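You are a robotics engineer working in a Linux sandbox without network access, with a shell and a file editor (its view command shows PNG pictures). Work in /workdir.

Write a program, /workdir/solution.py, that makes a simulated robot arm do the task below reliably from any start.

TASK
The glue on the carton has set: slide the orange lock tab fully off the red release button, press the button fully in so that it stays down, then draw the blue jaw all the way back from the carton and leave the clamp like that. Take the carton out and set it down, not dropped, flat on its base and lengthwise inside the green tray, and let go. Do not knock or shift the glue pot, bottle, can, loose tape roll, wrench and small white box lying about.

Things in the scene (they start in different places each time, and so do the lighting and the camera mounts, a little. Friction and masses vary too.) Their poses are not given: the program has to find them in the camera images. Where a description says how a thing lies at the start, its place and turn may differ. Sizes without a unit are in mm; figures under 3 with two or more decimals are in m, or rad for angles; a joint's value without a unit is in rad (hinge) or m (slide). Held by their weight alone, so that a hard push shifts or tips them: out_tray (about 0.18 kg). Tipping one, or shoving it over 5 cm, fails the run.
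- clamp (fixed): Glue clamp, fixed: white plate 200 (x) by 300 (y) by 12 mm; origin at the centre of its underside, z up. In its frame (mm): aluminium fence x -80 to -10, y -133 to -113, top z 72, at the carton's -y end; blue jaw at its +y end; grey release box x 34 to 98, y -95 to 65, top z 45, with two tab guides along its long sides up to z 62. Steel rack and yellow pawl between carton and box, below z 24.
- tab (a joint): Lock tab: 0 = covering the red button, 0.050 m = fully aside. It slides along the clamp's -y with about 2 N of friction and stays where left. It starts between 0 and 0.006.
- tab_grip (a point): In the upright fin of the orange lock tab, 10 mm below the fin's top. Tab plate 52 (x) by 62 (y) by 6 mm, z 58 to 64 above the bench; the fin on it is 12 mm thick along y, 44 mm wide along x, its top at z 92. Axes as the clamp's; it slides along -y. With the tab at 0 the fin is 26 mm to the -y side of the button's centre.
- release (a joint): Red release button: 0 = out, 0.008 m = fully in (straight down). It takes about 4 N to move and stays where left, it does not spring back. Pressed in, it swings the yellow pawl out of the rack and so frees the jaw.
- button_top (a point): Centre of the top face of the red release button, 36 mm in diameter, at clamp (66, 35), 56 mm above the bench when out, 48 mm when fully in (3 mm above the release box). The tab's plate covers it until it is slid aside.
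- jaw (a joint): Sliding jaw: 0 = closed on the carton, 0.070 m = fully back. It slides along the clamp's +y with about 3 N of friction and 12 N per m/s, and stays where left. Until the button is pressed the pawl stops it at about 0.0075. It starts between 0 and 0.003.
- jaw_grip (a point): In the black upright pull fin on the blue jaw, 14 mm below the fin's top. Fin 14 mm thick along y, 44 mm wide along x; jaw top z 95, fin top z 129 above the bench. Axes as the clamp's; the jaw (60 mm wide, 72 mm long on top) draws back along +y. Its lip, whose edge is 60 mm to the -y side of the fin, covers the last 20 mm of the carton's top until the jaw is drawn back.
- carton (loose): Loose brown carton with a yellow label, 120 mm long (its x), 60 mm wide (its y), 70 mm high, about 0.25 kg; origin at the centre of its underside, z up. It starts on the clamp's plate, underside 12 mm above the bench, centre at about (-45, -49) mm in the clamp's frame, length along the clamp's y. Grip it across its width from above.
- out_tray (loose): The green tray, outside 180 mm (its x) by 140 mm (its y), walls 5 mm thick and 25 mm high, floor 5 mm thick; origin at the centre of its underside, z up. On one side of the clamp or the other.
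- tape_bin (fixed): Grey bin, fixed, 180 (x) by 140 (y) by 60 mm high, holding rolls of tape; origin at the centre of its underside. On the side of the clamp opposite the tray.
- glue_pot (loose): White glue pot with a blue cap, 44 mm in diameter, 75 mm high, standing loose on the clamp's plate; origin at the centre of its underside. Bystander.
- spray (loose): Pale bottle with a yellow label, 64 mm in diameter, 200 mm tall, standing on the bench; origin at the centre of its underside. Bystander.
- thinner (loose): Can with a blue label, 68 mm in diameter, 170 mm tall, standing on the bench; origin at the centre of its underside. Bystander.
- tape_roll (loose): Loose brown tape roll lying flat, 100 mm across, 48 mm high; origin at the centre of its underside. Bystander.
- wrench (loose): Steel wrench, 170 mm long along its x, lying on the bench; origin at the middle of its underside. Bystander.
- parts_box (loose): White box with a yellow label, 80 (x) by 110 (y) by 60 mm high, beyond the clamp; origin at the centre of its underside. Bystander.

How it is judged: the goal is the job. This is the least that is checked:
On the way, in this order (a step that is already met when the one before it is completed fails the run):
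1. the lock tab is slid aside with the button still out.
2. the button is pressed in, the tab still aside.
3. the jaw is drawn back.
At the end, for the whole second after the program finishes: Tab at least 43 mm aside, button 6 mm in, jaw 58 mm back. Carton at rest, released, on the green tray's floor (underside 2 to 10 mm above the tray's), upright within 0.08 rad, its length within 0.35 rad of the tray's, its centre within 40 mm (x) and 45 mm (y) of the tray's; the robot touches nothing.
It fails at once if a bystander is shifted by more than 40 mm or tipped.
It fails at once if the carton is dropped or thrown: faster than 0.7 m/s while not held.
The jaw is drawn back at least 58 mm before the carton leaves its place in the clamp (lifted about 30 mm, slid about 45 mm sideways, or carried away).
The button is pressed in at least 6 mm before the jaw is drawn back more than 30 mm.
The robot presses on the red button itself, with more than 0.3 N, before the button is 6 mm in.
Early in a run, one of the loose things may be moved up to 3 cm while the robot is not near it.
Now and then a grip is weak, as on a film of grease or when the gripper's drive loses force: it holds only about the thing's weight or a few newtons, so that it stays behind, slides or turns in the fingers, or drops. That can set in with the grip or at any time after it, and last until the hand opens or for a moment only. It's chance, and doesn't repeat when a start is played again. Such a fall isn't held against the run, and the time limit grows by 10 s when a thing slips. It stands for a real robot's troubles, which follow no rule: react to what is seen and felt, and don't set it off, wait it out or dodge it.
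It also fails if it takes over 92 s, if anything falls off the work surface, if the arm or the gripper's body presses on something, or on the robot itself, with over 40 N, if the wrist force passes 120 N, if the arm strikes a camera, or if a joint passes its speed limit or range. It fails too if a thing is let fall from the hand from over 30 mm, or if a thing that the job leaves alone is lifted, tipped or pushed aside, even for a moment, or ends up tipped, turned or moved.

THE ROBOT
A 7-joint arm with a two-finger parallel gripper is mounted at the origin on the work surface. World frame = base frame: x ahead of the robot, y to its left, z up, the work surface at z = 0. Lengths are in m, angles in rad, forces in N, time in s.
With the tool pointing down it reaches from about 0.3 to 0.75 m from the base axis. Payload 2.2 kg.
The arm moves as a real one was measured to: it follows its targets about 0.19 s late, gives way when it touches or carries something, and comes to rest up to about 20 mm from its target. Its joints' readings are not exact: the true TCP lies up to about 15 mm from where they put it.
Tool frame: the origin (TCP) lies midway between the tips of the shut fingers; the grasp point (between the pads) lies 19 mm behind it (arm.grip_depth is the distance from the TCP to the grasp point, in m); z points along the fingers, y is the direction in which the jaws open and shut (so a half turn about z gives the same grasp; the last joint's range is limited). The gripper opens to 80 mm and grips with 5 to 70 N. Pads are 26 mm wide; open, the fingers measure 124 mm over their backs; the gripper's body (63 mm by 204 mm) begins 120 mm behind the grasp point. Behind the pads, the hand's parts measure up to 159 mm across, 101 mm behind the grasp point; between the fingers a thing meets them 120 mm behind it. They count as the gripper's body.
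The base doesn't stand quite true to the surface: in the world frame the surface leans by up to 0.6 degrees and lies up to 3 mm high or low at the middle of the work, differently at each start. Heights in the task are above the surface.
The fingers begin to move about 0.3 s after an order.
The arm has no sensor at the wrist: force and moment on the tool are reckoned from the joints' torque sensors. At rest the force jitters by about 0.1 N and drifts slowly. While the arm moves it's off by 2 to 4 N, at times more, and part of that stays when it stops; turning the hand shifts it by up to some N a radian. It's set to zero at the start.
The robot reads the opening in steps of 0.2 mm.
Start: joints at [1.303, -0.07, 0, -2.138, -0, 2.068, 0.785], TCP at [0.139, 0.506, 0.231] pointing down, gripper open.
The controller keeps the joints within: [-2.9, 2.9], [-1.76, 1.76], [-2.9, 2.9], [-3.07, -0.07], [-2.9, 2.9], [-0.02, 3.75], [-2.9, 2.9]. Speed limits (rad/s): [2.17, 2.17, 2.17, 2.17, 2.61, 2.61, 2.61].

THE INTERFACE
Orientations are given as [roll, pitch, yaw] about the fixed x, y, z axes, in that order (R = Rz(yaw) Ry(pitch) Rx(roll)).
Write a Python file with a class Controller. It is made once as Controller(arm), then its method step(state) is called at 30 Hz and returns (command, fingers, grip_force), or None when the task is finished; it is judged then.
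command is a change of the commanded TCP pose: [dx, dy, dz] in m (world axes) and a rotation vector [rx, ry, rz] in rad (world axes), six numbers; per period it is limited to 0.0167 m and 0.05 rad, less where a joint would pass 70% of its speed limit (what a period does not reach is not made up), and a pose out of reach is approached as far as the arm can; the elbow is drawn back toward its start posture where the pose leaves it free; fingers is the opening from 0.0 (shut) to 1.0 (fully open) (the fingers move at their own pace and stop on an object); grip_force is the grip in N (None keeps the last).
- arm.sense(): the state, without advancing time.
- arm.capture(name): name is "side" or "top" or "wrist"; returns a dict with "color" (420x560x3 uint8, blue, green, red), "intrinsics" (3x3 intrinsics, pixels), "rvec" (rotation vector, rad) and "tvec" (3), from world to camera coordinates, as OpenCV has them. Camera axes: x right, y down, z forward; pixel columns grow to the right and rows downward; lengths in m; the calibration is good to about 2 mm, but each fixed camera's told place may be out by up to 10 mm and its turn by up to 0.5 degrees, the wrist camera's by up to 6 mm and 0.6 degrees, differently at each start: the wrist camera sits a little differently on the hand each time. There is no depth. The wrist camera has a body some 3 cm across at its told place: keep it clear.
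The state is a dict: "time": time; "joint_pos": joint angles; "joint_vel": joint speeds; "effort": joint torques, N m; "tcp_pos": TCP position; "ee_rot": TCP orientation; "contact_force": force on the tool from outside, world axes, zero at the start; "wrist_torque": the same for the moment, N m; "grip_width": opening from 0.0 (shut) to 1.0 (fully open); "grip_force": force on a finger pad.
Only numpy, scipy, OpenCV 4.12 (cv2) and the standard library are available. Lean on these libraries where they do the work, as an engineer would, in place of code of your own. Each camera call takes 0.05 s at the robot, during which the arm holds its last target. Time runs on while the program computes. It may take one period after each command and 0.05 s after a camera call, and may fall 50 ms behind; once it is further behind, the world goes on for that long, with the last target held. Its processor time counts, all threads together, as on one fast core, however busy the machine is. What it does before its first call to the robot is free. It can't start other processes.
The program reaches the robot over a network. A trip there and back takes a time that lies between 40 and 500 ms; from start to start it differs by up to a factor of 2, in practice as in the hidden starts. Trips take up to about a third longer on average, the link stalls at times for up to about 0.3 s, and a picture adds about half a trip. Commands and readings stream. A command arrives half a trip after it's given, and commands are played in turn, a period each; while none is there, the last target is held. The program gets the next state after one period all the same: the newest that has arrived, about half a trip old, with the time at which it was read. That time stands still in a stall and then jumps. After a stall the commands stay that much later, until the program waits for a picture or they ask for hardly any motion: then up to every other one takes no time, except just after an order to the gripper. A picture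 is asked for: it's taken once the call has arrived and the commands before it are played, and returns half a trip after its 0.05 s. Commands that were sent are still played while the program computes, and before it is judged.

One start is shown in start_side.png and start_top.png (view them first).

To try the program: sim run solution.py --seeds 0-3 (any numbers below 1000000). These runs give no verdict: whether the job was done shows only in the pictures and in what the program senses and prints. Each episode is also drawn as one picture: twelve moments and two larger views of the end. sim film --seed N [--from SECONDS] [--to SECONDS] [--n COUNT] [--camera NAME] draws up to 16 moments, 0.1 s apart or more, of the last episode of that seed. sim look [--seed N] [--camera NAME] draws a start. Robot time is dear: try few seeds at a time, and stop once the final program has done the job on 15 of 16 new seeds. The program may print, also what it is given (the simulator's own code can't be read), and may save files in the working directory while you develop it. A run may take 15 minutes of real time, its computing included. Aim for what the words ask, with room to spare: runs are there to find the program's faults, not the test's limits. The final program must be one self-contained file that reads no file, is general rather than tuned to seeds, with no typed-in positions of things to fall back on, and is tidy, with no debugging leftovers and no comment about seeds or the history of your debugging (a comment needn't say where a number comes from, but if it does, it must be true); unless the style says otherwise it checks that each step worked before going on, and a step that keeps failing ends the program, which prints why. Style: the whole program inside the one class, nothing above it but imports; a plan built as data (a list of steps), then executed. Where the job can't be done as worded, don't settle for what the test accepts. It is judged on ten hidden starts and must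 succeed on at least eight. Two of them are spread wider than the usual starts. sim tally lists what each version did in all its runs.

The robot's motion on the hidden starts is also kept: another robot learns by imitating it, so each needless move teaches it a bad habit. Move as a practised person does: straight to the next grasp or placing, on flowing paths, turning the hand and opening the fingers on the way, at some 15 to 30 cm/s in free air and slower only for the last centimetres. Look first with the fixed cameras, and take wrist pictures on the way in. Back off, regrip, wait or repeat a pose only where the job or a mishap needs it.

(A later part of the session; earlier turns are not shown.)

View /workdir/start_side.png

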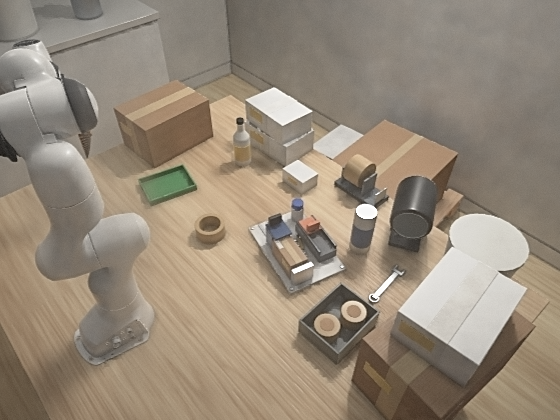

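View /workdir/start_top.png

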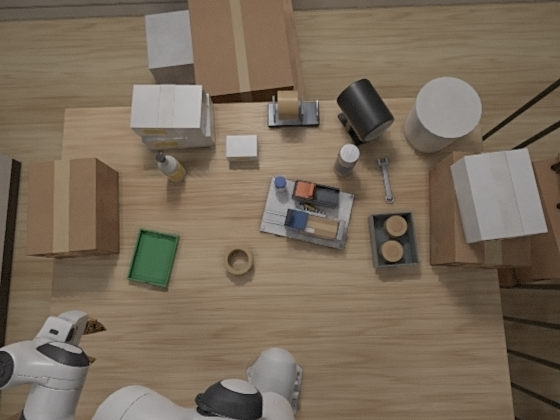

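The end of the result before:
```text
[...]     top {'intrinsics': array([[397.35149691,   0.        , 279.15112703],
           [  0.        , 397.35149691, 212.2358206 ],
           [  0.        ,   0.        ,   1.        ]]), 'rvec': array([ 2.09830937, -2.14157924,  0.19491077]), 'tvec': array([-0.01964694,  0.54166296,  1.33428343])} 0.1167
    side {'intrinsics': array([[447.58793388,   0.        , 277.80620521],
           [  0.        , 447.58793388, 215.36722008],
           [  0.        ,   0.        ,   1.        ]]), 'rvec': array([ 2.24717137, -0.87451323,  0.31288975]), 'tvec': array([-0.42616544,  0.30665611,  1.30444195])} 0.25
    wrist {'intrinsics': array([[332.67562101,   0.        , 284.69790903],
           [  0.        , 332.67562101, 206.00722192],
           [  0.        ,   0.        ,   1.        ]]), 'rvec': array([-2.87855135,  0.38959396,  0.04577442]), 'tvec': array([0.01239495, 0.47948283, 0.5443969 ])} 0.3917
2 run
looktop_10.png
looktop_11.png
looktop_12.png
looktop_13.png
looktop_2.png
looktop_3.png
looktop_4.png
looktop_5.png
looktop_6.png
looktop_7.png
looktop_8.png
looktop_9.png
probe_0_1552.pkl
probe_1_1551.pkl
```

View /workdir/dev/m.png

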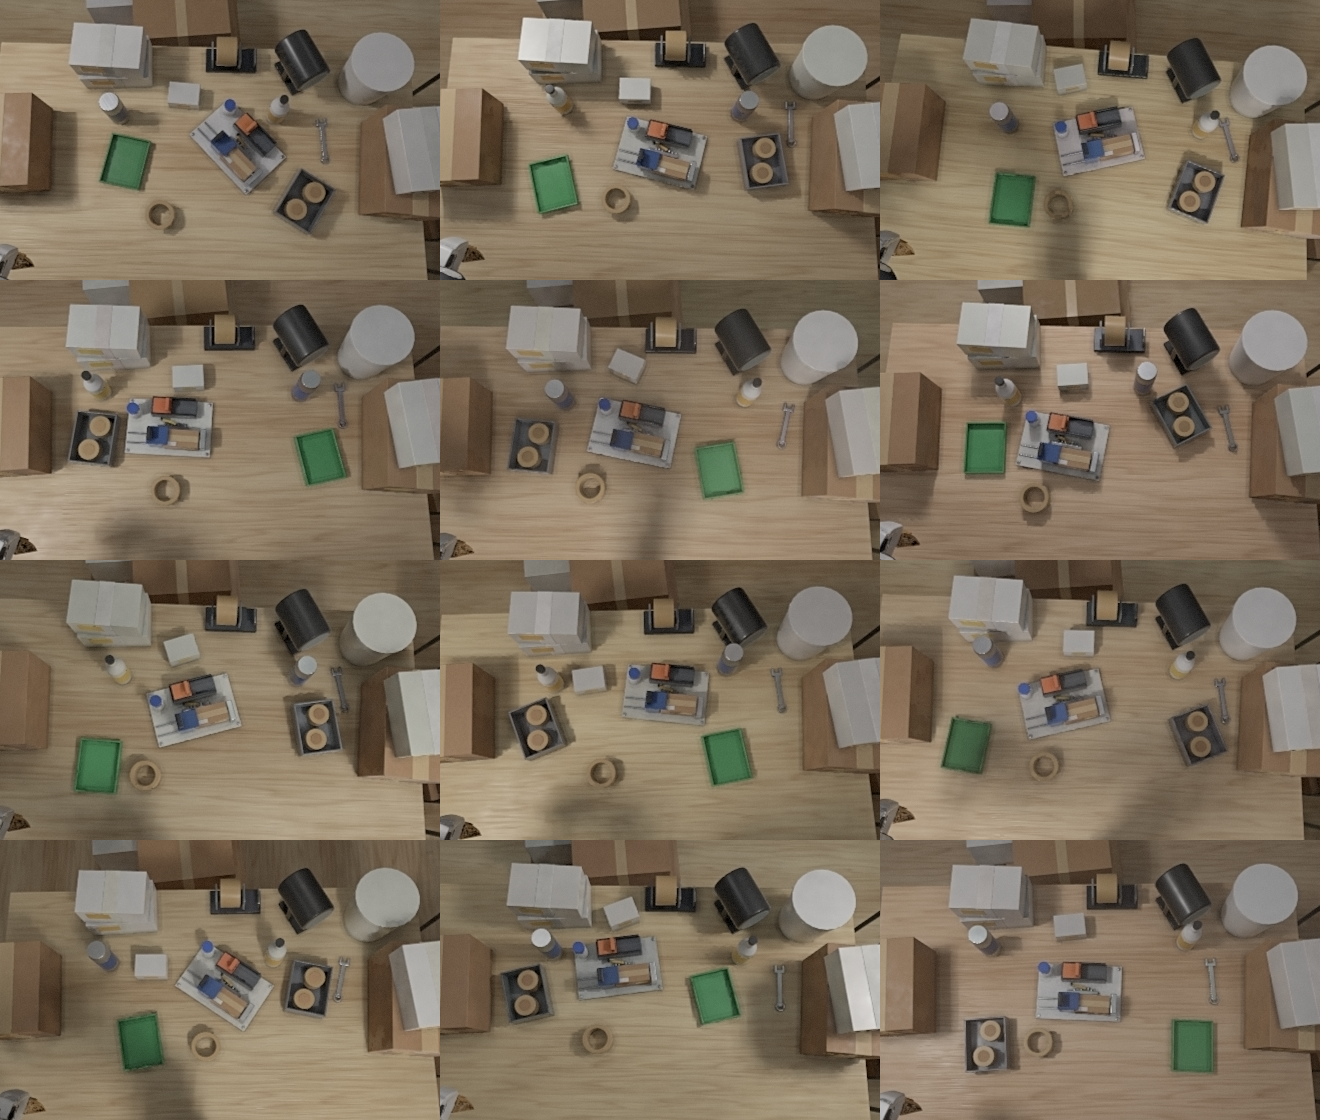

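```bash
cd /workdir; cat > dev/a.py <<'E'
import pickle,glob,cv2,numpy as np
from scipy.spatial.transform import Rotation as R
np.set_printoptions(precision=4,suppress=True)
rows=[]
for f in sorted(glob.glob('data/probe*')):
    d=pickle.load(open(f,'rb'))
    for c in ['top','side','wrist']:
        Rm=R.from_rotvec(d[c]['rvec']).as_matrix(); p=-Rm.T@d[c]['tvec']
        print(c,p)
    Rt=R.from_euler('xyz',d['st']['ee_rot']).as_matrix()
    print(Rt, Rt.T@(p-d['st']['tcp_pos']), Rt.T@Rm.T,sep='\n')
    rows.append(np.hstack([cv2.resize(d['top']['color'][150:270,190:370],None,fx=4,fy=4,interpolation=cv2.INTER_CUBIC),cv2.resize(d['side']['color'][170:290,190:370],None,fx=4,fy=4,interpolation=cv2.INTER_CUBIC)]))
cv2.imwrite('dev/m.png',np.vstack(rows))
E
python3 dev/a.py
```

View /workdir/dev/m.png

```text
top [ 0.2813 -0.0354  1.412 ]
side [-0.1083 -0.8017  1.1501]
wrist [0.1458 0.5765 0.4157]
[[ 0.2646  0.9644 -0.0006]
 [ 0.9644 -0.2646 -0.0022]
 [-0.0023  0.     -1.    ]]
[ 0.0692 -0.0119 -0.186 ]
[[-0.0012 -0.9722 -0.234 ]
 [ 1.     -0.0013  0.0003]
 [-0.0006 -0.234   0.9722]]
top [ 0.2923 -0.056   1.3948]
side [-0.1172 -0.8225  1.128 ]
wrist [0.1458 0.5765 0.4157]
[[ 0.2646  0.9644 -0.0006]
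 [ 0.9644 -0.2646 -0.0022]
 [-0.0023  0.     -1.    ]]
[ 0.0692 -0.0119 -0.186 ]
[[-0.0012 -0.9722 -0.234 ]
 [ 1.     -0.0013  0.0003]
 [-0.0006 -0.234   0.9722]]
```

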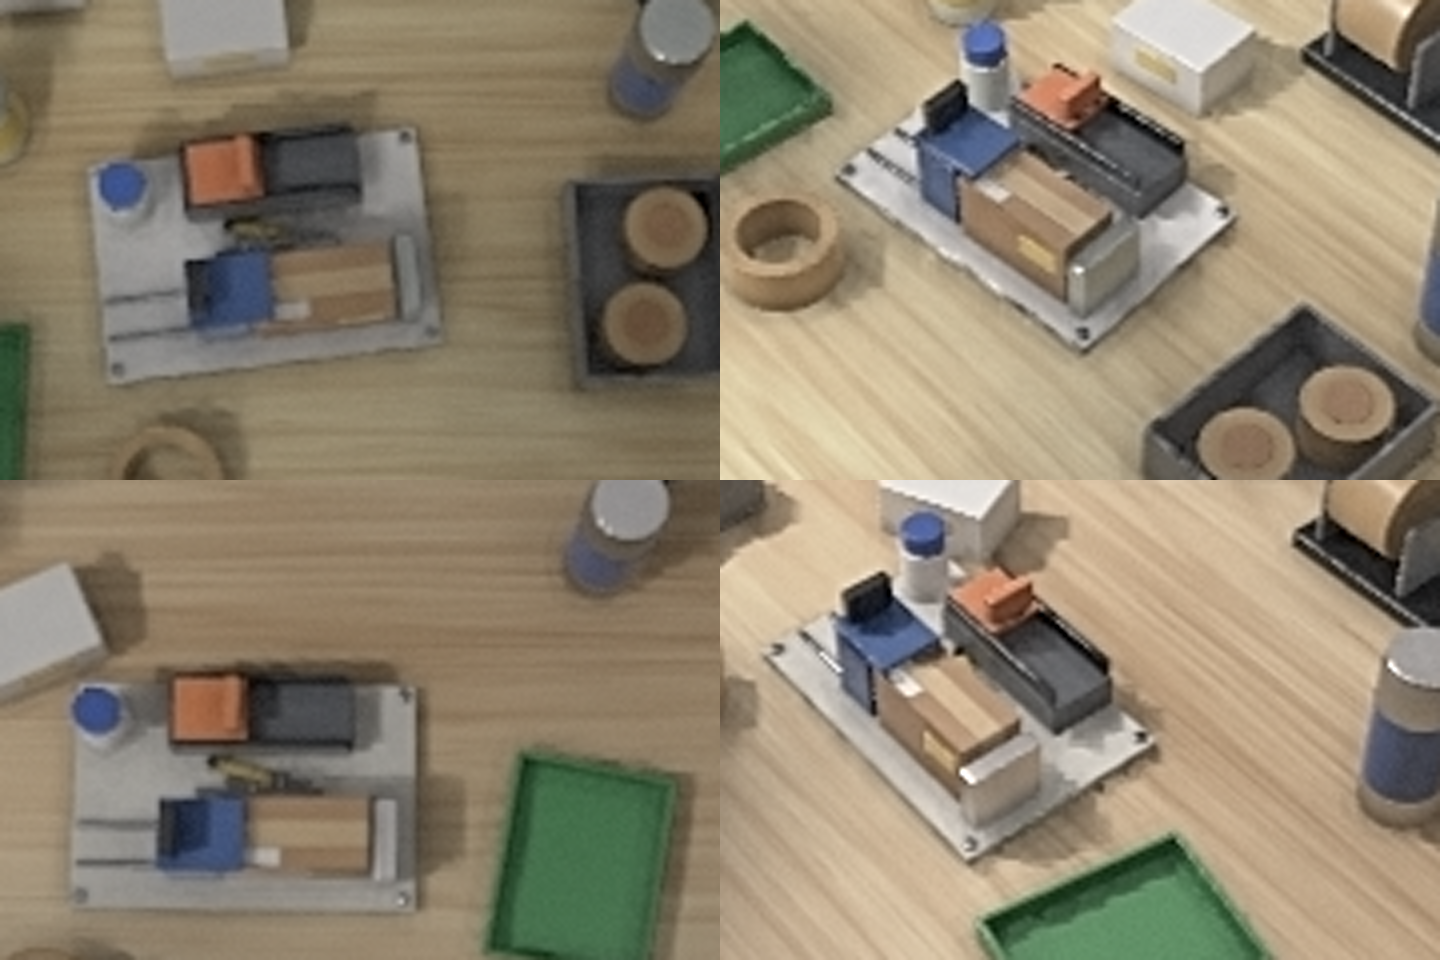

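```bash
cd /workdir; for s in $(seq 14 41); do p=$(sim look --seed $s --camera top | awk '{print $2}'); mv $p data/looktop_$s.png; done
cat > dev/b.py <<'E'
import cv2,numpy as np,glob
ims=[]
for s in range(2,42):
    im=cv2.imread(f'data/looktop_{s}.png'); h=cv2.cvtColor(im,cv2.COLOR_BGR2HSV)
    o=cv2.inRange(h,(0,125,70),(11,255,255)); b=cv2.inRange(h,(100,90,35),(125,255,255)); g=cv2.inRange(h,(45,70,30),(85,255,255))
    v=(im*0.8).astype(np.uint8); v[o>0]=(0,0,255); v[b>0]=(255,100,0); v[g>0]=(0,255,0)
    ims.append(v[100:330,80:480])
cv2.imwrite('dev/m.png',np.vstack([np.hstack(ims[i:i+5]) for i in range(0,40,5)]))
E
python3 dev/b.py
```

View /workdir/dev/m.png

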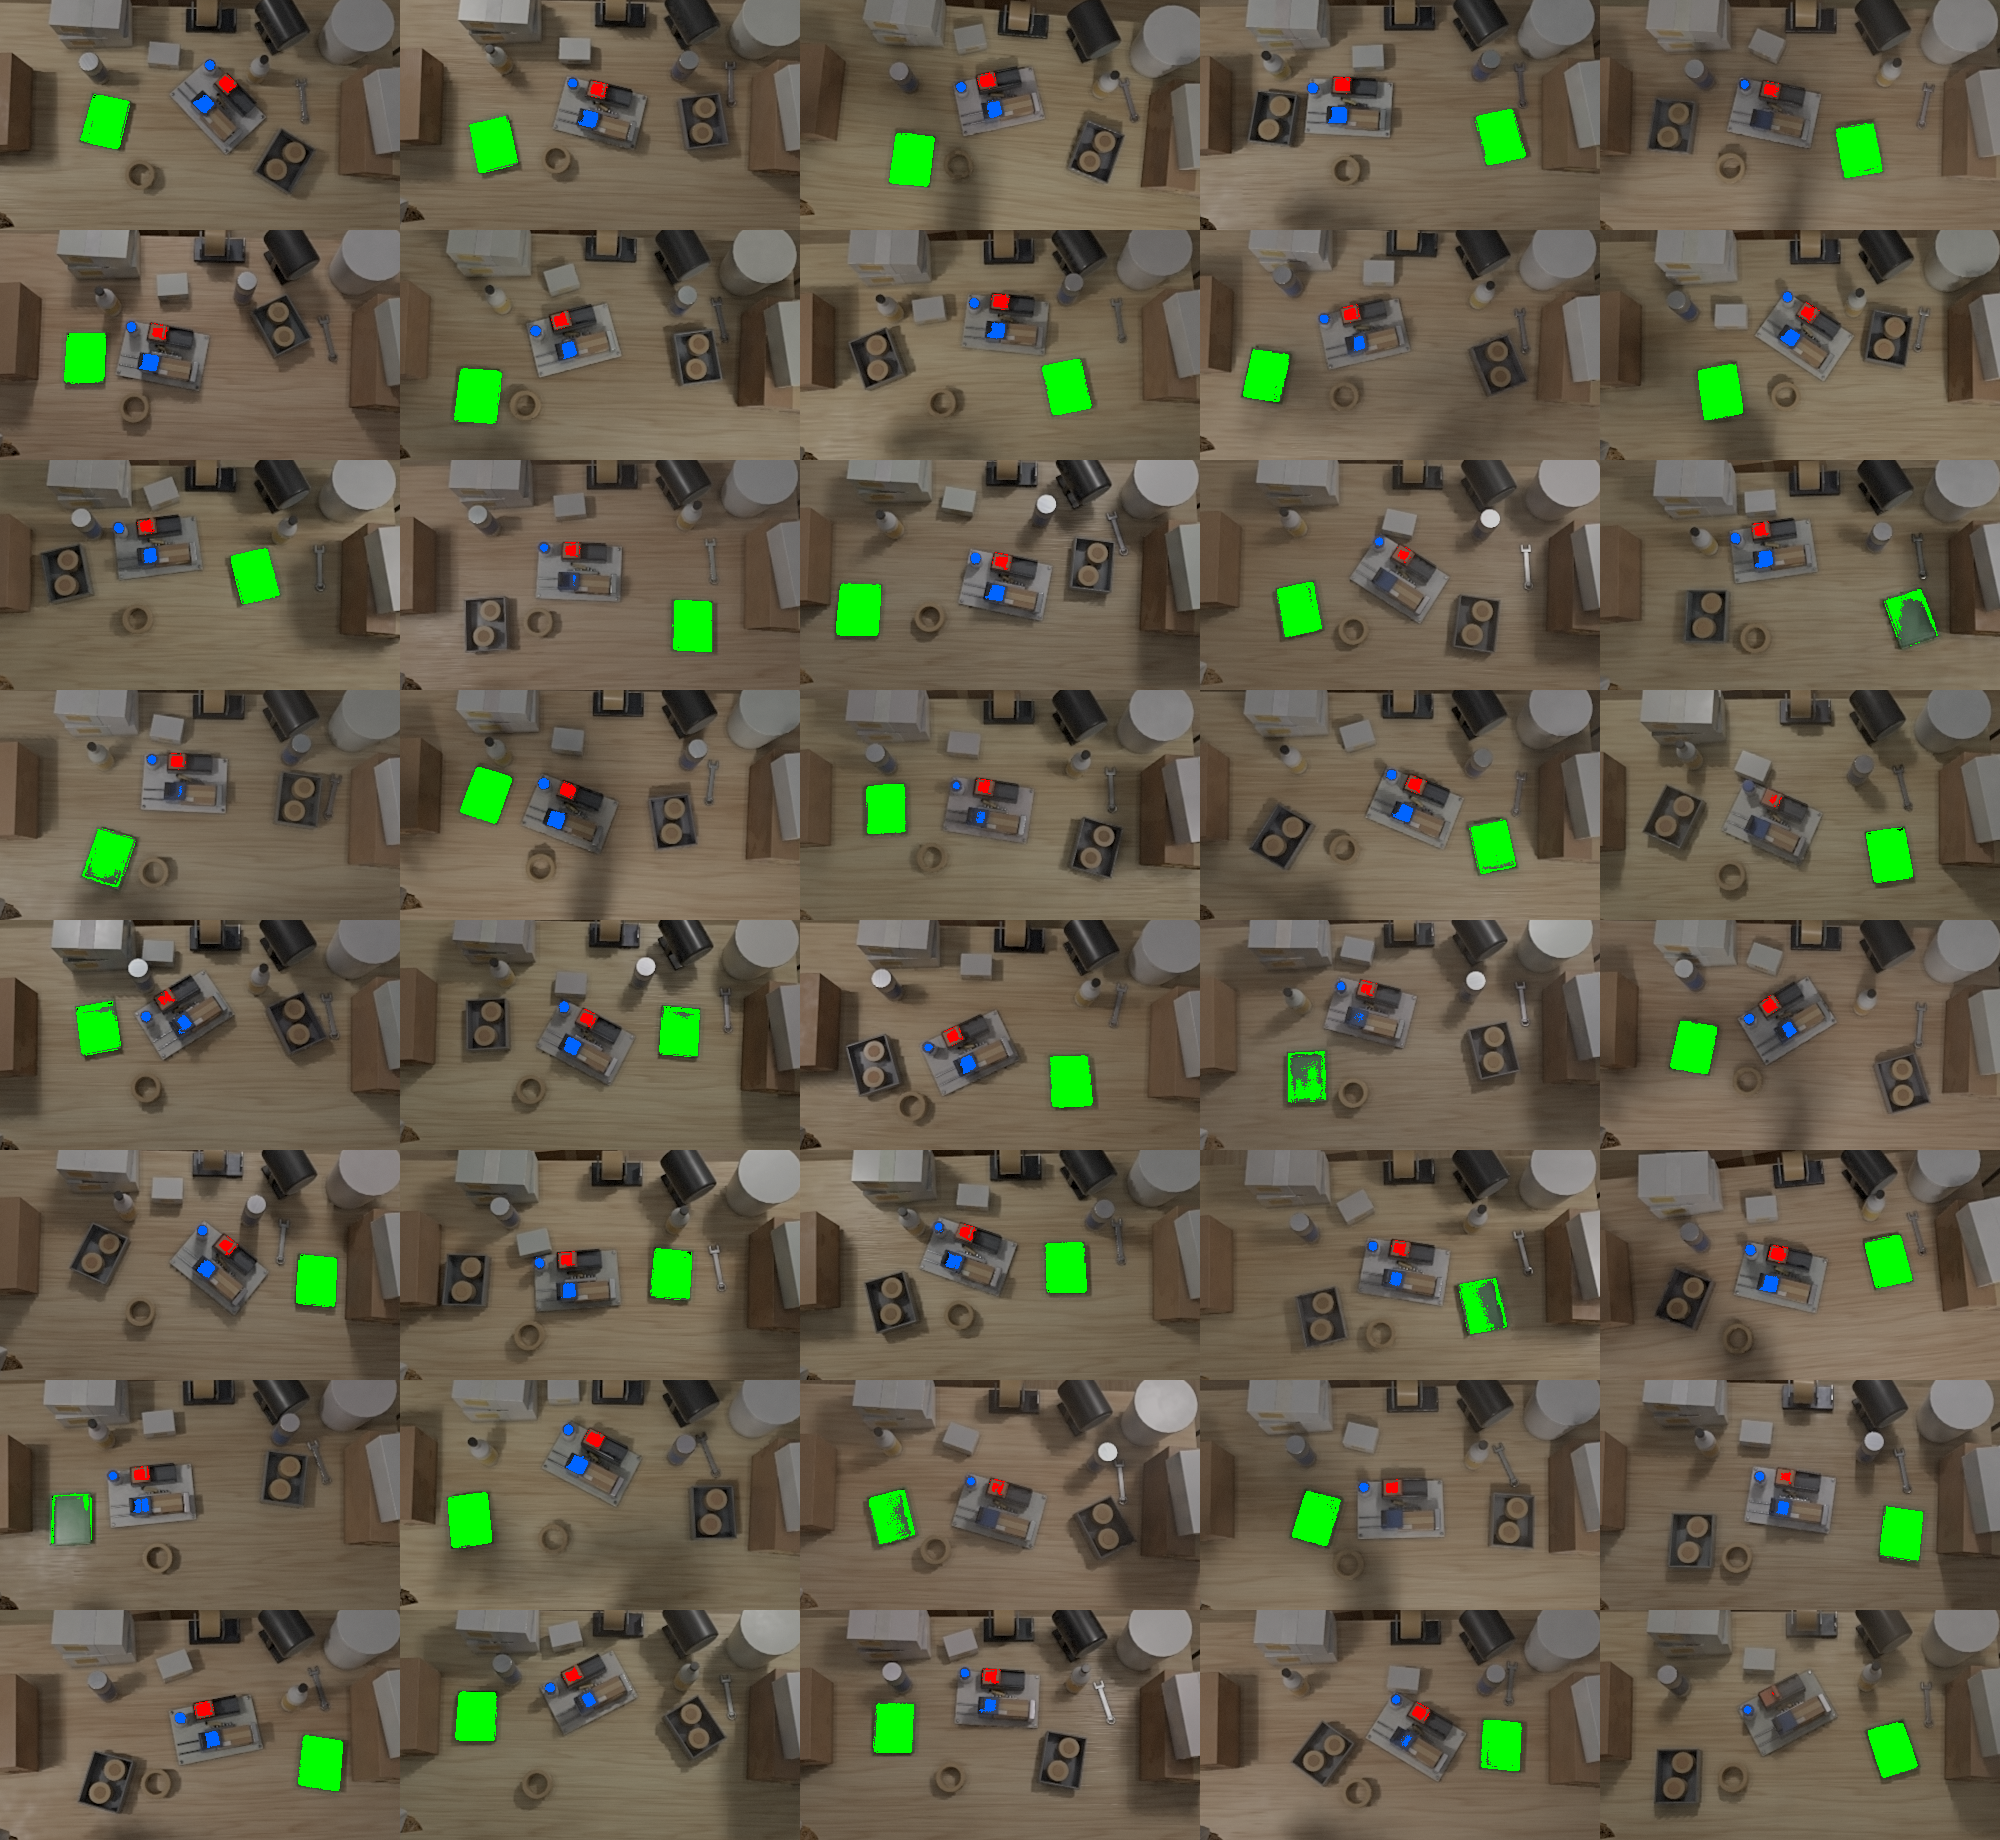

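```bash
cd /workdir; cat > dev/explore.py <<'E'
import numpy as np, pickle, os, cv2
from scipy.spatial.transform import Rotation as R
class Controller:
    def __init__(s, arm):
        s.arm=arm; s.g=s.run(); s.log=[]; s.pics=[]; s.f=1.0
    def step(s, st):
        s.st=st
        try: c=next(s.g)
        except StopIteration:
            pickle.dump((s.log,s.pics,s.cl),open('/workdir/data/ex_%d.pkl'%(s.cl[0][0]*1000),'wb')); return None
        s.log.append((st,s.p.copy(),s.yaw,s.f))
        return c,s.f,20
    def pic(s,n):
        d=s.arm.capture(n); d['name']=n; d['st']=s.arm.sense(); d['i']=len(s.log); s.pics.append(d); return d
    def back(s,d,uv,z):
        Rm=R.from_rotvec(d['rvec']).as_matrix(); o=-Rm.T@d['tvec']; r=Rm.T@np.linalg.solve(d['intrinsics'],[*uv,1]); return o+r*(z-o[2])/r[2]
    def go(s,p,yaw,T,pic=None):
        p0=s.p.copy(); y0=s.yaw; n=int(T*30)
        for i in range(1,n+1):
            u=i/n; u=u**3*(10-15*u+6*u*u)
            q=p0+(p-p0)*u; y=y0+(yaw-y0)*u
            c=[*(q-s.p),0,0,y-s.yaw]; s.p=q; s.yaw=y
            if pic and i==int(n*pic): s.pic('wrist')
            yield c
    def wait(s,T):
        for i in range(int(T*30)): yield [0]*6
    def run(s):
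        s.p=s.st['tcp_pos'].copy(); s.yaw=s.st['ee_rot'][2]
        d=s.pic('top'); s.pic('side'); s.pic('wrist')
        h=cv2.cvtColor(d['color'],cv2.COLOR_BGR2HSV)
        def blob(m):
            m[:110]=0;m[300:]=0
            n,l,st,c=cv2.connectedComponentsWithStats(m); return c[1+np.argmax(st[1:,4])]
        o=s.back(d,blob(cv2.inRange(h,(0,125,70),(11,255,255))),.07); b=s.back(d,blob(cv2.inRange(h,(100,90,35),(125,255,255))),.095)
        yaw=np.arctan2(*(o-b)[1::-1])-np.arctan2(12,111); Rz=R.from_euler('z',yaw).as_matrix(); org=o-Rz@[.066,.031,.07]
        s.cl=(org,yaw); print(s.cl)
        W=lambda *p: org+Rz@np.array(p)/1000
        yield from s.go(W(20,60,230),yaw,3.0,0.8); yield from s.wait(1); s.pic('wrist')
        yield from s.go(W(66,45,150),yaw,1.0); yield from s.wait(1); s.pic('wrist')
        s.f=0; yield from s.wait(1.6); s.pic('wrist')
        yield from s.go(W(66,-20,150),yaw,1.0); yield from s.wait(.7); s.pic('wrist')
        yield from s.go(W(-45,20,170),yaw,1.0); yield from s.wait(.7); s.pic('wrist'); s.pic('top'); s.pic('side')
        s.f=1; yield from s.go(W(-45,-49,170),yaw+np.pi/2,1.8); yield from s.wait(1); s.pic('wrist'); s.pic('top'); s.pic('side')
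        for dx in [(5,0,0),(5,5,0),(5,5,5),(0,0,0)]:
            yield from s.go(W(-45+dx[0],-49+dx[1],170+dx[2]),yaw+np.pi/2,.2); yield from s.wait(.6)
E
sim run dev/explore.py --seeds 2-3; ls data/ex*
```

```text
seed 2: ran (20.53 s)
  peaks (forces smoothed over 0.04 s; joint_speed as a share of its limit): {'wrist_N': 1.96, 'joint_speed': 0.61}
  printed:
    (array([ 5.90565643e-01, -1.12132736e-01,  5.55111512e-17]), np.float64(-0.8981554754312583))
seed 3: ran (21.21 s)
  peaks (forces smoothed over 0.04 s; joint_speed as a share of its limit): {'wrist_N': 1.67, 'joint_speed': 0.61}
  printed:
    (array([ 5.32334874e-01, -2.92760385e-02,  4.16333634e-17]), np.float64(-0.3462039530001106))
seed 2 drawn, picture: /workdir/pics/film_4_2.png
seed 3 drawn, picture: /workdir/pics/film_4_3.png
2 run
data/ex_532.pkl
data/ex_590.pkl
```

```bash
cd /workdir; cat > dev/c.py <<'E'
import pickle,glob,cv2,numpy as np
from scipy.spatial.transform import Rotation as R
np.set_printoptions(precision=1,suppress=True,linewidth=200)
log,pics,cl=pickle.load(open('data/ex_532.pkl','rb'))
ims=[p['color'] for p in pics if p['name']=='wrist']+[pics[-1]['color']]
cv2.imwrite('dev/m.png',np.vstack([np.hstack(ims[i:i+3]) for i in range(0,9,3)]))
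for p in pics:
    if p['name']=='wrist':
        Rm=R.from_rotvec(p['rvec']).as_matrix(); o=-Rm.T@p['tvec'];Rt=R.from_euler('xyz',p['st']['ee_rot']).as_matrix()
        print(p['i'],p['st']['time'],1000*Rt.T@(o-p['st']['tcp_pos']))
for i,(st,p,y,f) in enumerate(log):
    if i%4==0:
        e=(R.from_euler('xyz',st['ee_rot'])*R.from_euler('xyz',[np.pi,0,y]).inv()).as_rotvec()
        print(i,'%.2f'%st['time'],p*1000,(st['tcp_pos']-p)*1000,e*1000,st['contact_force'],f,'%.2f %.1f'%(st['grip_width'],st['grip_force']))
E
python3 dev/c.py; python3 -c "import matplotlib"
```

View /workdir/dev/m.png

```text
0 0.55 [  69.2  -12.  -186. ]
71 3.125 [  49.7  -29.5 -187. ]
120 4.9667 [  69.2  -11.9 -186.1]
180 7.175 [  69.2  -11.9 -186.1]
228 8.975 [  69.2  -12.  -186. ]
279 10.8833 [  69.2  -11.7 -186. ]
330 12.7917 [  69.2  -11.9 -186. ]
414 16.2 [  69.2  -11.9 -186. ]
0 0.00 [138.9 506.2 229.8] [-0.  0. -0.] [-2.2  0.6  0. ] [0. 0. 0.] 1.0 1.00 0.0
4 0.68 [139.6 505.5 229.8] [-0.7  0.8 -0. ] [-2.2  0.6  2.6] [-0.1 -0.1  0.1] 1.0 1.00 0.0
8 0.82 [142.6 502.1 229.8] [-3.7  4.1 -0. ] [-2.2  0.6 14.1] [-0.1 -0.2  0.2] 1.0 1.00 0.0
12 0.95 [149.3 494.6 229.8] [-10.4  11.7  -0. ] [-2.2  0.6 39.6] [-0.1 -0.1  0. ] 1.0 1.00 0.0
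16 1.08 [160.4 482.1 229.8] [-20.9  23.8  -0.2] [-2.5  0.9 80.7] [-1.2 -0.1 -0.5] 1.0 1.00 0.0
20 1.22 [176.4 464.1 229.9] [-32.2  38.9  -1.8] [ -5.6   2.6 131.5] [-1.5 -1.  -1.3] 1.0 1.00 0.0
24 1.35 [197.3 440.7 229.9] [-42.7  54.6  -4.3] [-10.9   6.  180.7] [-1.1 -0.5 -1.1] 1.0 1.00 0.0
28 1.48 [222.7 412.1 229.9] [-52.8  69.1  -5.5] [-14.2  10.6 225.5] [-0.   0.1 -2.6] 1.0 1.00 0.0
32 1.62 [252.1 379.1 229.9] [-62.   81.9  -5.1] [-14.8  14.4 266.2] [-1.4  0.1 -2.3] 1.0 1.00 0.0
36 1.75 [284.6 342.6 229.9] [-69.2  91.7  -4.1] [-14.8  15.2 301.3] [-0.7 -0.1 -0.6] 1.0 1.00 0.0
40 1.88 [319.3 303.6 229.9] [-74.4  98.4  -3.2] [-14.2  15.4 328.9] [-1.5 -0.8 -2.5] 1.0 1.00 0.0
44 2.02 [355.2 263.3 229.9] [-77.8 101.7  -2.5] [-12.3  15.2 347.3] [-0.5  0.2 -1.3] 1.0 1.00 0.0
48 2.15 [391.1 223.  229.9] [-79.5 101.6  -2. ] [ -9.3  14.8 356. ] [-0.1 -0.9 -0.7] 1.0 1.00 0.0
52 2.28 [425.8 184.  229.9] [-79.8  98.4  -1.5] [ -5.5  14.4 354.3] [-1.2 -1.1 -0.8] 1.0 1.00 0.0
56 2.42 [458.3 147.5 230. ] [-81.   91.3  -2.3] [ -1.6  17.2 342.7] [ 0.4 -1.  -1.7] 1.0 1.00 0.0
60 2.55 [487.7 114.5 230. ] [-83.1  81.8  -1.8] [  6.8  18.1 321.5] [-0.3 -1.7 -1.4] 1.0 1.00 0.0
64 2.68 [513.1  85.9 230. ] [-80.   71.2   0.7] [ 11.3  12.1 292.6] [-0.4 -2.3 -1.9] 1.0 1.00 0.0
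68 2.82 [534.   62.5 230. ] [-72.2  58.4   2.4] [  4.7   5.8 257.7] [ 0.7 -2.2 -1.9] 1.0 1.00 0.0
72 3.16 [550.   44.5 230. ] [-26.8  11.    0.3] [-2.3  0.1 91. ] [ 0.1 -3.4 -1.8] 1.0 1.00 0.0
76 3.29 [561.1  32.  230. ] [-26.6  14.   -2.7] [ -8.2   1.6 104.6] [-0.3 -3.  -1.8] 1.0 1.00 0.0
80 3.42 [567.8  24.5 230. ] [-27.6  20.   -3.8] [ -9.7   1.3 106.8] [-1.5 -1.2 -1.7] 1.0 1.00 0.0
84 3.56 [570.8  21.1 230. ] [-21.1  14.7  -2.4] [-8.2 -4.9 82.4] [-0.8 -0.3 -1.8] 1.0 1.00 0.0
88 3.69 [571.5  20.4 230. ] [-12.3   3.3  -1.8] [ -8.1 -10.   53.5] [-1.  -2.7 -2. ] 1.0 1.00 0.0
92 3.83 [571.5  20.4 230. ] [-6.  -4.2 -2.5] [ -9.7 -11.9  34.4] [-0.3 -2.1 -1.4] 1.0 1.00 0.0
96 3.96 [571.5  20.4 230. ] [-2.9 -5.7 -3.5] [-11.5 -11.9  26.9] [-0.1 -0.9 -1.5] 1.0 1.00 0.0
100 4.09 [571.5  20.4 230. ] [-1.9 -4.3 -3.9] [-11.7 -11.8  25.3] [-1.3 -1.6 -0.5] 1.0 1.00 0.0
104 4.22 [571.5  20.4 230. ] [-1.6 -3.2 -3.8] [-10.8 -12.2  24.8] [-0.9 -1.7 -0.6] 1.0 1.00 0.0
108 4.36 [571.5  20.4 230. ] [-1.5 -3.1 -3.7] [ -9.9 -12.3  24.3] [-1.  -2.3 -0.7] 1.0 1.00 0.0
112 4.49 [571.5  20.4 230. ] [-1.4 -3.2 -3.8] [ -9.  -12.3  23.9] [-1.4 -2.2 -0.1] 1.0 1.00 0.0
116 4.62 [571.5  20.4 230. ] [-1.4 -3.1 -3.9] [ -8.2 -12.1  23.6] [-1.4 -1.8 -0.3] 1.0 1.00 0.0
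120 4.76 [571.5  20.4 230. ] [-1.4 -2.9 -3.9] [ -7.4 -12.   23.4] [-1.8 -1.5 -0.8] 1.0 1.00 0.0
124 5.10 [572.9  19.3 227.2] [-2.6 -1.6 -1.2] [ -5.8 -11.9  22.7] [-1.3 -1.7 -0.6] 1.0 1.00 0.0
128 5.23 [577.7  15.5 217. ] [-7.5  2.2  9. ] [ -5.6 -11.9  22.7] [-1.3 -1.3 -1.2] 1.0 1.00 0.0
132 5.37 [585.9   9.2 199.9] [-15.7   8.3  25.5] [ -5.4 -10.8  22.1] [-1.  -1.4 -0.6] 1.0 1.00 0.0
136 5.50 [595.3   1.8 180.1] [-25.8  12.9  40.6] [-7.1 -2.7 17.9] [-0.3 -2.2 -1.2] 1.0 1.00 0.0
140 5.63 [603.5  -4.5 163. ] [-32.3  13.3  46.2] [-11.6   8.3   7.7] [-0.4 -2.6 -1.1] 1.0 1.00 0.0
144 5.77 [608.3  -8.3 152.8] [-29.7  10.1  38.2] [-14.8  10.3  -3.3] [-0.4 -2.3 -0.4] 1.0 1.00 0.0
148 5.90 [609.7  -9.3 150. ] [-22.7   4.   20.5] [-16.9  13.9  -6.9] [-0.3 -1.9 -1.9] 1.0 1.00 0.0
152 6.03 [609.7  -9.3 150. ] [-16.   -1.8   4.1] [-19.3  18.9  -8.3] [-0.6 -1.1 -2.1] 1.0 1.00 0.0
156 6.17 [609.7  -9.3 150. ] [-12.1  -4.4  -4. ] [-21.   22.8  -9.1] [ 0.1 -1.8 -0.3] 1.0 1.00 0.0
160 6.30 [609.7  -9.3 150. ] [-10.1  -4.   -4.6] [-19.6  22.   -8.7] [ 0.5 -2.8 -0.1] 1.0 1.00 0.0
164 6.43 [609.7  -9.3 150. ] [-8.4 -3.  -3.2] [-17.5  18.7  -7.7] [-0.4 -2.3 -0.5] 1.0 1.00 0.0
168 6.57 [609.7  -9.3 150. ] [-7.8 -2.5 -2.8] [-15.5  17.6  -7.3] [-0.5 -1.4 -0.1] 1.0 1.00 0.0
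172 6.70 [609.7  -9.3 150. ] [-7.8 -2.2 -3. ] [-13.5  17.8  -7.4] [-0.4 -1.5  0.3] 1.0 1.00 0.0
176 6.83 [609.7  -9.3 150. ] [-7.8 -1.8 -3.2] [-11.5  18.   -7.5] [-1.2 -1.6  0. ] 1.0 1.00 0.0
180 6.97 [609.7  -9.3 150. ] [-7.8 -1.5 -3.2] [-9.7 18.1 -7.4] [-1.2 -1.6 -0.5] 0 1.00 0.0
184 7.31 [609.7  -9.3 150. ] [-7.7 -0.9 -3.3] [-6.1 18.1 -7.4] [-0.7 -2.7 -0.9] 0 1.00 0.0
188 7.44 [609.7  -9.3 150. ] [-7.6 -0.8 -3.3] [-5.8 18.1 -7.5] [-1.  -2.5 -0.9] 0 1.00 0.0
192 7.58 [609.7  -9.3 150. ] [-7.6 -0.4 -3.4] [-4.6 18.1 -7.1] [-0.3 -3.  -1. ] 0 1.00 0.0
196 7.71 [609.7  -9.3 150. ] [-7.6 -0.1 -3.5] [-3.2 18.2 -7. ] [-0.2 -2.5 -0.5] 0 0.89 0.0
200 7.84 [609.7  -9.3 150. ] [-7.6  0.1 -3.5] [-1.7 18.2 -7.1] [-0.1 -2.4 -1.1] 0 0.72 0.0
204 7.97 [609.7  -9.3 150. ] [-7.5  0.3 -3.5] [-0.4 18.2 -7.2] [ 0.2 -2.3 -1.4] 0 0.56 0.0
208 8.11 [609.7  -9.3 150. ] [-7.5  0.6 -3.6] [ 0.9 18.2 -7.1] [-0.2 -2.8 -0.7] 0 0.39 0.0
212 8.24 [609.7  -9.3 150. ] [-7.5  0.8 -3.6] [ 2.1 18.3 -7.1] [-0.2 -2.9 -1.6] 0 0.23 0.0
216 8.38 [609.7  -9.3 150. ] [-7.4  1.1 -3.6] [ 3.2 18.3 -7. ] [-0.2 -2.9 -1.5] 0 0.06 0.0
220 8.51 [609.7  -9.3 150. ] [-7.4  1.1 -3.6] [ 3.6 18.3 -6.5] [-0.3 -3.2 -1.6] 0 0.01 0.0
224 8.64 [609.7  -9.3 150. ] [-7.4  1.1 -3.7] [ 3.8 18.4 -5.8] [-0.4 -2.8 -1.7] 0 0.01 0.0
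228 8.78 [609.7  -9.4 150. ] [-7.4  1.1 -3.7] [ 3.9 18.4 -5.2] [-0.3 -2.3 -1.7] 0 0.01 0.0
232 9.11 [608.9 -11.5 150. ] [-6.6  3.2 -3.7] [ 4.2 18.4 -4. ] [-0.3 -1.9 -1.8] 0 0.01 0.0
236 9.24 [606.1 -19.3 150. ] [-3.8 10.9 -3.7] [ 4.1 18.4 -3.9] [-0.5 -2.3 -1.6] 0 0.01 0.0
240 9.38 [601.4 -32.4 150. ] [ 0.9 23.  -3.8] [ 3.7 18.5 -4.7] [-0.8 -1.7 -2.4] 0 0.01 0.0
244 9.51 [595.9 -47.5 150. ] [ 6.3 33.2 -3.8] [  2.3  18.5 -10.2] [ 0.8 -1.3 -1.1] 0 0.01 0.0
248 9.64 [591.2 -60.5 150. ] [10.6 35.8 -3.7] [  1.8  18.5 -13.3] [-0.2 -0.5 -2.3] 0 0.01 0.0
252 9.78 [588.4 -68.3 150. ] [12.  29.1 -4.3] [  2.3  19.7 -14.4] [-0.1 -1.2 -1.8] 0 0.01 0.0
256 9.91 [587.6 -70.5 150. ] [ 8.9 16.4 -5.2] [  3.3  23.1 -15.1] [-0.5 -2.4 -1.4] 0 0.01 0.0
260 10.04 [587.6 -70.5 150. ] [ 4.9  5.2 -5.3] [  4.3  25.2 -16.1] [-0.4 -1.2 -1.5] 0 0.01 0.0
264 10.18 [587.6 -70.5 150. ] [ 2.5  0.4 -4.7] [  4.9  25.3 -16.9] [ 0.2 -2.7 -0.9] 0 0.01 0.0
268 10.31 [587.6 -70.5 150. ] [ 1.7  0.2 -4.3] [  5.1  24.9 -16.9] [-0.2 -2.9 -1.8] 0 0.01 0.0
272 10.44 [587.6 -70.5 150. ] [ 1.5  0.2 -4.2] [  5.1  24.8 -16.8] [-0.7 -2.5 -2.1] 0 0.01 0.0
276 10.57 [587.6 -70.5 150. ] [ 1.4  0.1 -4.3] [  4.7  24.9 -16.5] [-0.7 -2.2 -1.9] 0 0.01 0.0
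280 10.92 [587.4 -70.3 150.1] [ 1.7  0.6 -4.5] [  4.3  25.  -14.2] [-0.5 -2.4 -1.6] 0 0.01 0.0
284 11.05 [582.4 -66.1 151.2] [ 6.7 -3.7 -5.6] [  4.4  25.  -14.2] [-0.3 -2.3 -1.5] 0 0.01 0.0
288 11.18 [568.6 -54.7 154.2] [ 20.4 -15.1  -8.7] [  4.4  25.1 -14. ] [ 0.1 -2.2 -1.3] 0 0.01 0.0
292 11.32 [547.9 -37.5 158.8] [ 39.3 -30.3 -13.4] [  5.2  25.8 -10.9] [ 0.1 -3.3 -2.8] 0 0.01 0.0
296 11.45 [525.6 -19.1 163.7] [ 54.1 -41.4 -17.8] [ 8.4 28.2 -0.4] [ 0.6 -1.7 -2.1] 0 0.01 0.0
300 11.58 [507.9  -4.4 167.6] [ 57.6 -42.9 -18.8] [12.4 31.2  9. ] [ 0.4 -3.2 -1.7] 0 0.01 0.0
304 11.72 [498.5   3.4 169.6] [ 47.3 -32.5 -15.2] [13.5 33.9 11.8] [-0.4 -2.4 -2.3] 0 0.01 0.0
308 11.85 [496.8   4.8 170. ] [ 28.  -15.   -8.8] [13.1 34.5 14.3] [ 0.4 -1.4 -1.7] 0 0.01 0.0
312 11.98 [496.8   4.8 170. ] [11.1 -2.4 -3.3] [11.9 31.9 16.2] [-0.6 -1.9 -1.9] 0 0.01 0.0
316 12.12 [496.8   4.8 170. ] [ 2.   1.2 -0.5] [11.1 28.1 16.6] [ 0.2 -1.6 -1.5] 0 0.01 0.0
320 12.25 [496.8   4.8 170. ] [-0.8  1.1 -0.5] [11.  26.3 16.5] [ 0.4 -2.4 -1.9] 0 0.01 0.0
324 12.38 [496.8   4.8 170. ] [-1.3  1.1 -1.4] [11.  26.3 16.5] [ 0.2 -2.7 -1.1] 0 0.01 0.0
328 12.52 [496.8   4.8 170. ] [-1.4  1.1 -1.6] [11.  26.4 16.4] [-0.1 -2.4 -1.6] 0 0.01 0.0
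332 13.26 [496.8   4.7 170. ] [-1.3  1.2 -1.6] [10.9 26.2 14. ] [-0.5 -2.2 -2. ] 1 0.01 0.0
336 13.39 [496.4   3.7 170. ] [-0.9  2.2 -1.6] [ 10.6  26.4 -11.5] [-0.4 -2.  -2.2] 1 0.01 0.0
340 13.53 [495.4   0.9 170. ] [ 0.   5.  -1.6] [  9.4  26.7 -78.8] [-0.1 -1.7 -1.9] 1 0.01 0.0
344 13.66 [493.6  -4.  170. ] [ 1.8  9.1 -1.7] [   4.9   27.  -192. ] [ 0.6 -1.2 -1.5] 1 0.05 0.0
348 13.79 [491.2 -10.6 170. ] [ 3.8 14.9 -2. ] [   0.8   27.5 -311.5] [-0.5 -1.8  0.1] 1 0.20 0.0
352 13.93 [488.3 -18.8 170. ] [ 6.1 19.8 -2.8] [  -0.9   28.6 -413.1] [ 0.6 -0.7 -0.4] 1 0.37 0.0
356 14.06 [485.1 -27.6 170. ] [ 7.9 22.2 -3.5] [  -1.3   29.5 -486.8] [-0.9 -1.2 -1.6] 1 0.53 0.0
360 14.19 [481.9 -36.5 170. ] [ 8.9 22.6 -3.6] [  -0.7   29.9 -524.1] [ 1.3 -2.3 -0.8] 1 0.70 0.0
364 14.32 [479.  -44.6 170. ] [ 9.  21.8 -3.5] [   0.5   29.9 -531.3] [ 0.3 -1.2 -1. ] 1 0.86 0.0
368 14.46 [476.5 -51.3 170. ] [ 8.3 19.8 -3.1] [   1.8   29.5 -501.2] [ 0.1 -0.1 -1.3] 1 0.99 0.0
372 14.59 [474.8 -56.2 170. ] [ 6.8 16.4 -2.9] [   3.8   29.2 -423.7] [-0.6 -0.4 -1.3] 1 1.00 0.0
376 14.72 [473.8 -58.9 170. ] [ 5.  12.  -2.8] [   6.3   28.8 -317.9] [-0.7 -0.4 -1. ] 1 1.00 0.0
380 14.86 [473.4 -60.  170. ] [ 3.   7.9 -2.8] [   8.5   28.4 -207.6] [ 1.  -0.8 -1.4] 1 1.00 0.0
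384 14.99 [473.4 -60.1 170. ] [ 1.5  5.2 -2.7] [  10.    28.  -119.3] [-0.5 -0.9 -2. ] 1 1.00 0.0
388 15.12 [473.4 -60.1 170. ] [ 0.7  4.2 -2.7] [ 10.5  27.7 -72.2] [ 0.4 -1.7 -1.6] 1 1.00 0.0
392 15.26 [473.4 -60.1 170. ] [ 0.4  3.8 -2.7] [ 10.7  27.7 -55.8] [ 0.4 -0.2 -0.6] 1 1.00 0.0
396 15.39 [473.4 -60.1 170. ] [ 0.3  3.3 -2.8] [ 10.8  27.7 -51.4] [ 0.4 -0.7 -0.6] 1 1.00 0.0
400 15.53 [473.4 -60.1 170. ] [ 0.2  2.7 -2.8] [ 10.8  27.7 -50.4] [ 0.7 -0.9 -1.6] 1 1.00 0.0
404 15.66 [473.4 -60.1 170. ] [ 0.1  2.3 -2.8] [ 10.5  27.8 -50.1] [ 0.9 -0.8 -0.9] 1 1.00 0.0
408 15.79 [473.4 -60.1 170. ] [ 0.1  2.2 -2.8] [ 10.   27.7 -49.8] [ 1.4 -0.6 -1. ] 1 1.00 0.0
412 15.93 [473.4 -60.1 170. ] [ 0.1  2.2 -2.7] [  9.5  27.7 -49.6] [ 1.5 -0.7 -0.9] 1 1.00 0.0
416 16.67 [475.7 -60.9 170. ] [-2.3  2.7 -2.7] [  8.3  27.8 -49. ] [ 0.9 -0.9 -0.6] 1 1.00 0.0
420 16.80 [478.1 -61.8 170. ] [-4.7  3.5 -2.7] [  8.3  27.8 -49. ] [ 0.9 -1.  -1. ] 1 1.00 0.0
424 16.93 [478.1 -61.8 170. ] [-4.3  3.3 -2.6] [  8.   26.5 -48.7] [ 0.2 -0.2 -0.6] 1 1.00 0.0
428 17.07 [478.1 -61.8 170. ] [-3.8  2.5 -2.5] [  7.6  24.6 -48.5] [ 0.5 -0.  -0.9] 1 1.00 0.0
432 17.20 [478.1 -61.8 170. ] [-3.7  2.  -2.4] [  7.2  24.3 -48.4] [ 0.9  0.6 -0.3] 1 1.00 0.0
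436 17.33 [478.1 -61.8 170. ] [-3.7  1.9 -2.4] [  6.9  24.3 -48.3] [ 0.9  0.4 -0.5] 1 1.00 0.0
440 17.47 [478.9 -59.4 170. ] [-4.5 -0.4 -2.4] [  6.5  24.2 -48.1] [ 0.6  0.6 -0.3] 1 1.00 0.0
444 17.60 [479.8 -57.1 170. ] [-5.4 -2.8 -2.4] [  6.2  24.3 -47.9] [ 1.   0.6 -0.3] 1 1.00 0.0
448 17.73 [479.8 -57.1 170. ] [-5.2 -2.  -2.3] [  5.7  24.1 -46.2] [ 0.8  0.2 -0.5] 1 1.00 0.0
452 17.87 [479.8 -57.1 170. ] [-4.8  0.5 -2.3] [  4.9  23.7 -40.7] [ 0.4  0.5 -1.6] 1 1.00 0.0
456 18.00 [479.8 -57.1 170. ] [-4.6  1.7 -2.3] [  4.4  23.6 -38. ] [ 0.5 -0.2 -1. ] 1 1.00 0.0
460 18.13 [479.8 -57.1 170. ] [-4.6  1.4 -2.2] [  4.2  23.6 -38.4] [ 0.6 -0.8 -0.7] 1 1.00 0.0
464 18.27 [479.8 -57.1 172.5] [-4.7  1.1 -4.7] [  4.   23.6 -39.2] [ 1.1 -1.3 -0.4] 1 1.00 0.0
468 18.40 [479.8 -57.1 175. ] [-4.7  0.9 -7.2] [  3.8  23.6 -39.4] [ 1.4 -1.5 -0.5] 1 1.00 0.0
472 18.53 [479.8 -57.1 175. ] [-4.7  0.9 -7.2] [  3.5  23.6 -39.3] [ 1.6 -1.6 -0.7] 1 1.00 0.0
476 18.67 [479.8 -57.1 175. ] [-4.5  0.9 -6.8] [  3.3  22.7 -39.2] [ 1.1 -0.5 -1.2] 1 1.00 0.0
480 18.80 [479.8 -57.1 175. ] [-4.3  0.9 -6.2] [  3.   21.5 -39.1] [ 1.  -0.3 -1.2] 1 1.00 0.0
484 18.93 [479.8 -57.1 175. ] [-4.2  0.9 -6. ] [  2.8  21.1 -39.2] [ 0.9 -0.5 -1.3] 1 1.00 0.0
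488 19.07 [476.6 -58.6 172.5] [-1.1  2.3 -3.5] [  2.6  21.2 -39.2] [ 1.  -0.4 -1.6] 1 1.00 0.0
492 19.20 [473.4 -60.1 170. ] [ 2.2  3.8 -1. ] [  2.5  21.1 -39.2] [ 1.  -0.5 -1.5] 1 1.00 0.0
496 19.33 [473.4 -60.1 170. ] [ 2.   3.2 -1. ] [  2.4  21.2 -40.4] [ 0.9 -0.3 -0.3] 1 1.00 0.0
500 19.47 [473.4 -60.1 170. ] [ 1.   1.4 -1.7] [  2.6  22.8 -44.4] [ 0.4 -0.7 -1.5] 1 1.00 0.0
504 19.60 [473.4 -60.1 170. ] [ 0.2  0.3 -2.3] [  2.8  24.2 -46.4] [-0.  -1.5 -1.9] 1 1.00 0.0
508 19.73 [473.4 -60.1 170. ] [ 0.1  0.3 -2.4] [  2.7  24.4 -46.5] [ 0.4 -1.1 -1.4] 1 1.00 0.0
Traceback (most recent call last):
  File "<string>", line 1, in <module>
    import matplotlib
ModuleNotFoundError: No module named 'matplotlib'
```

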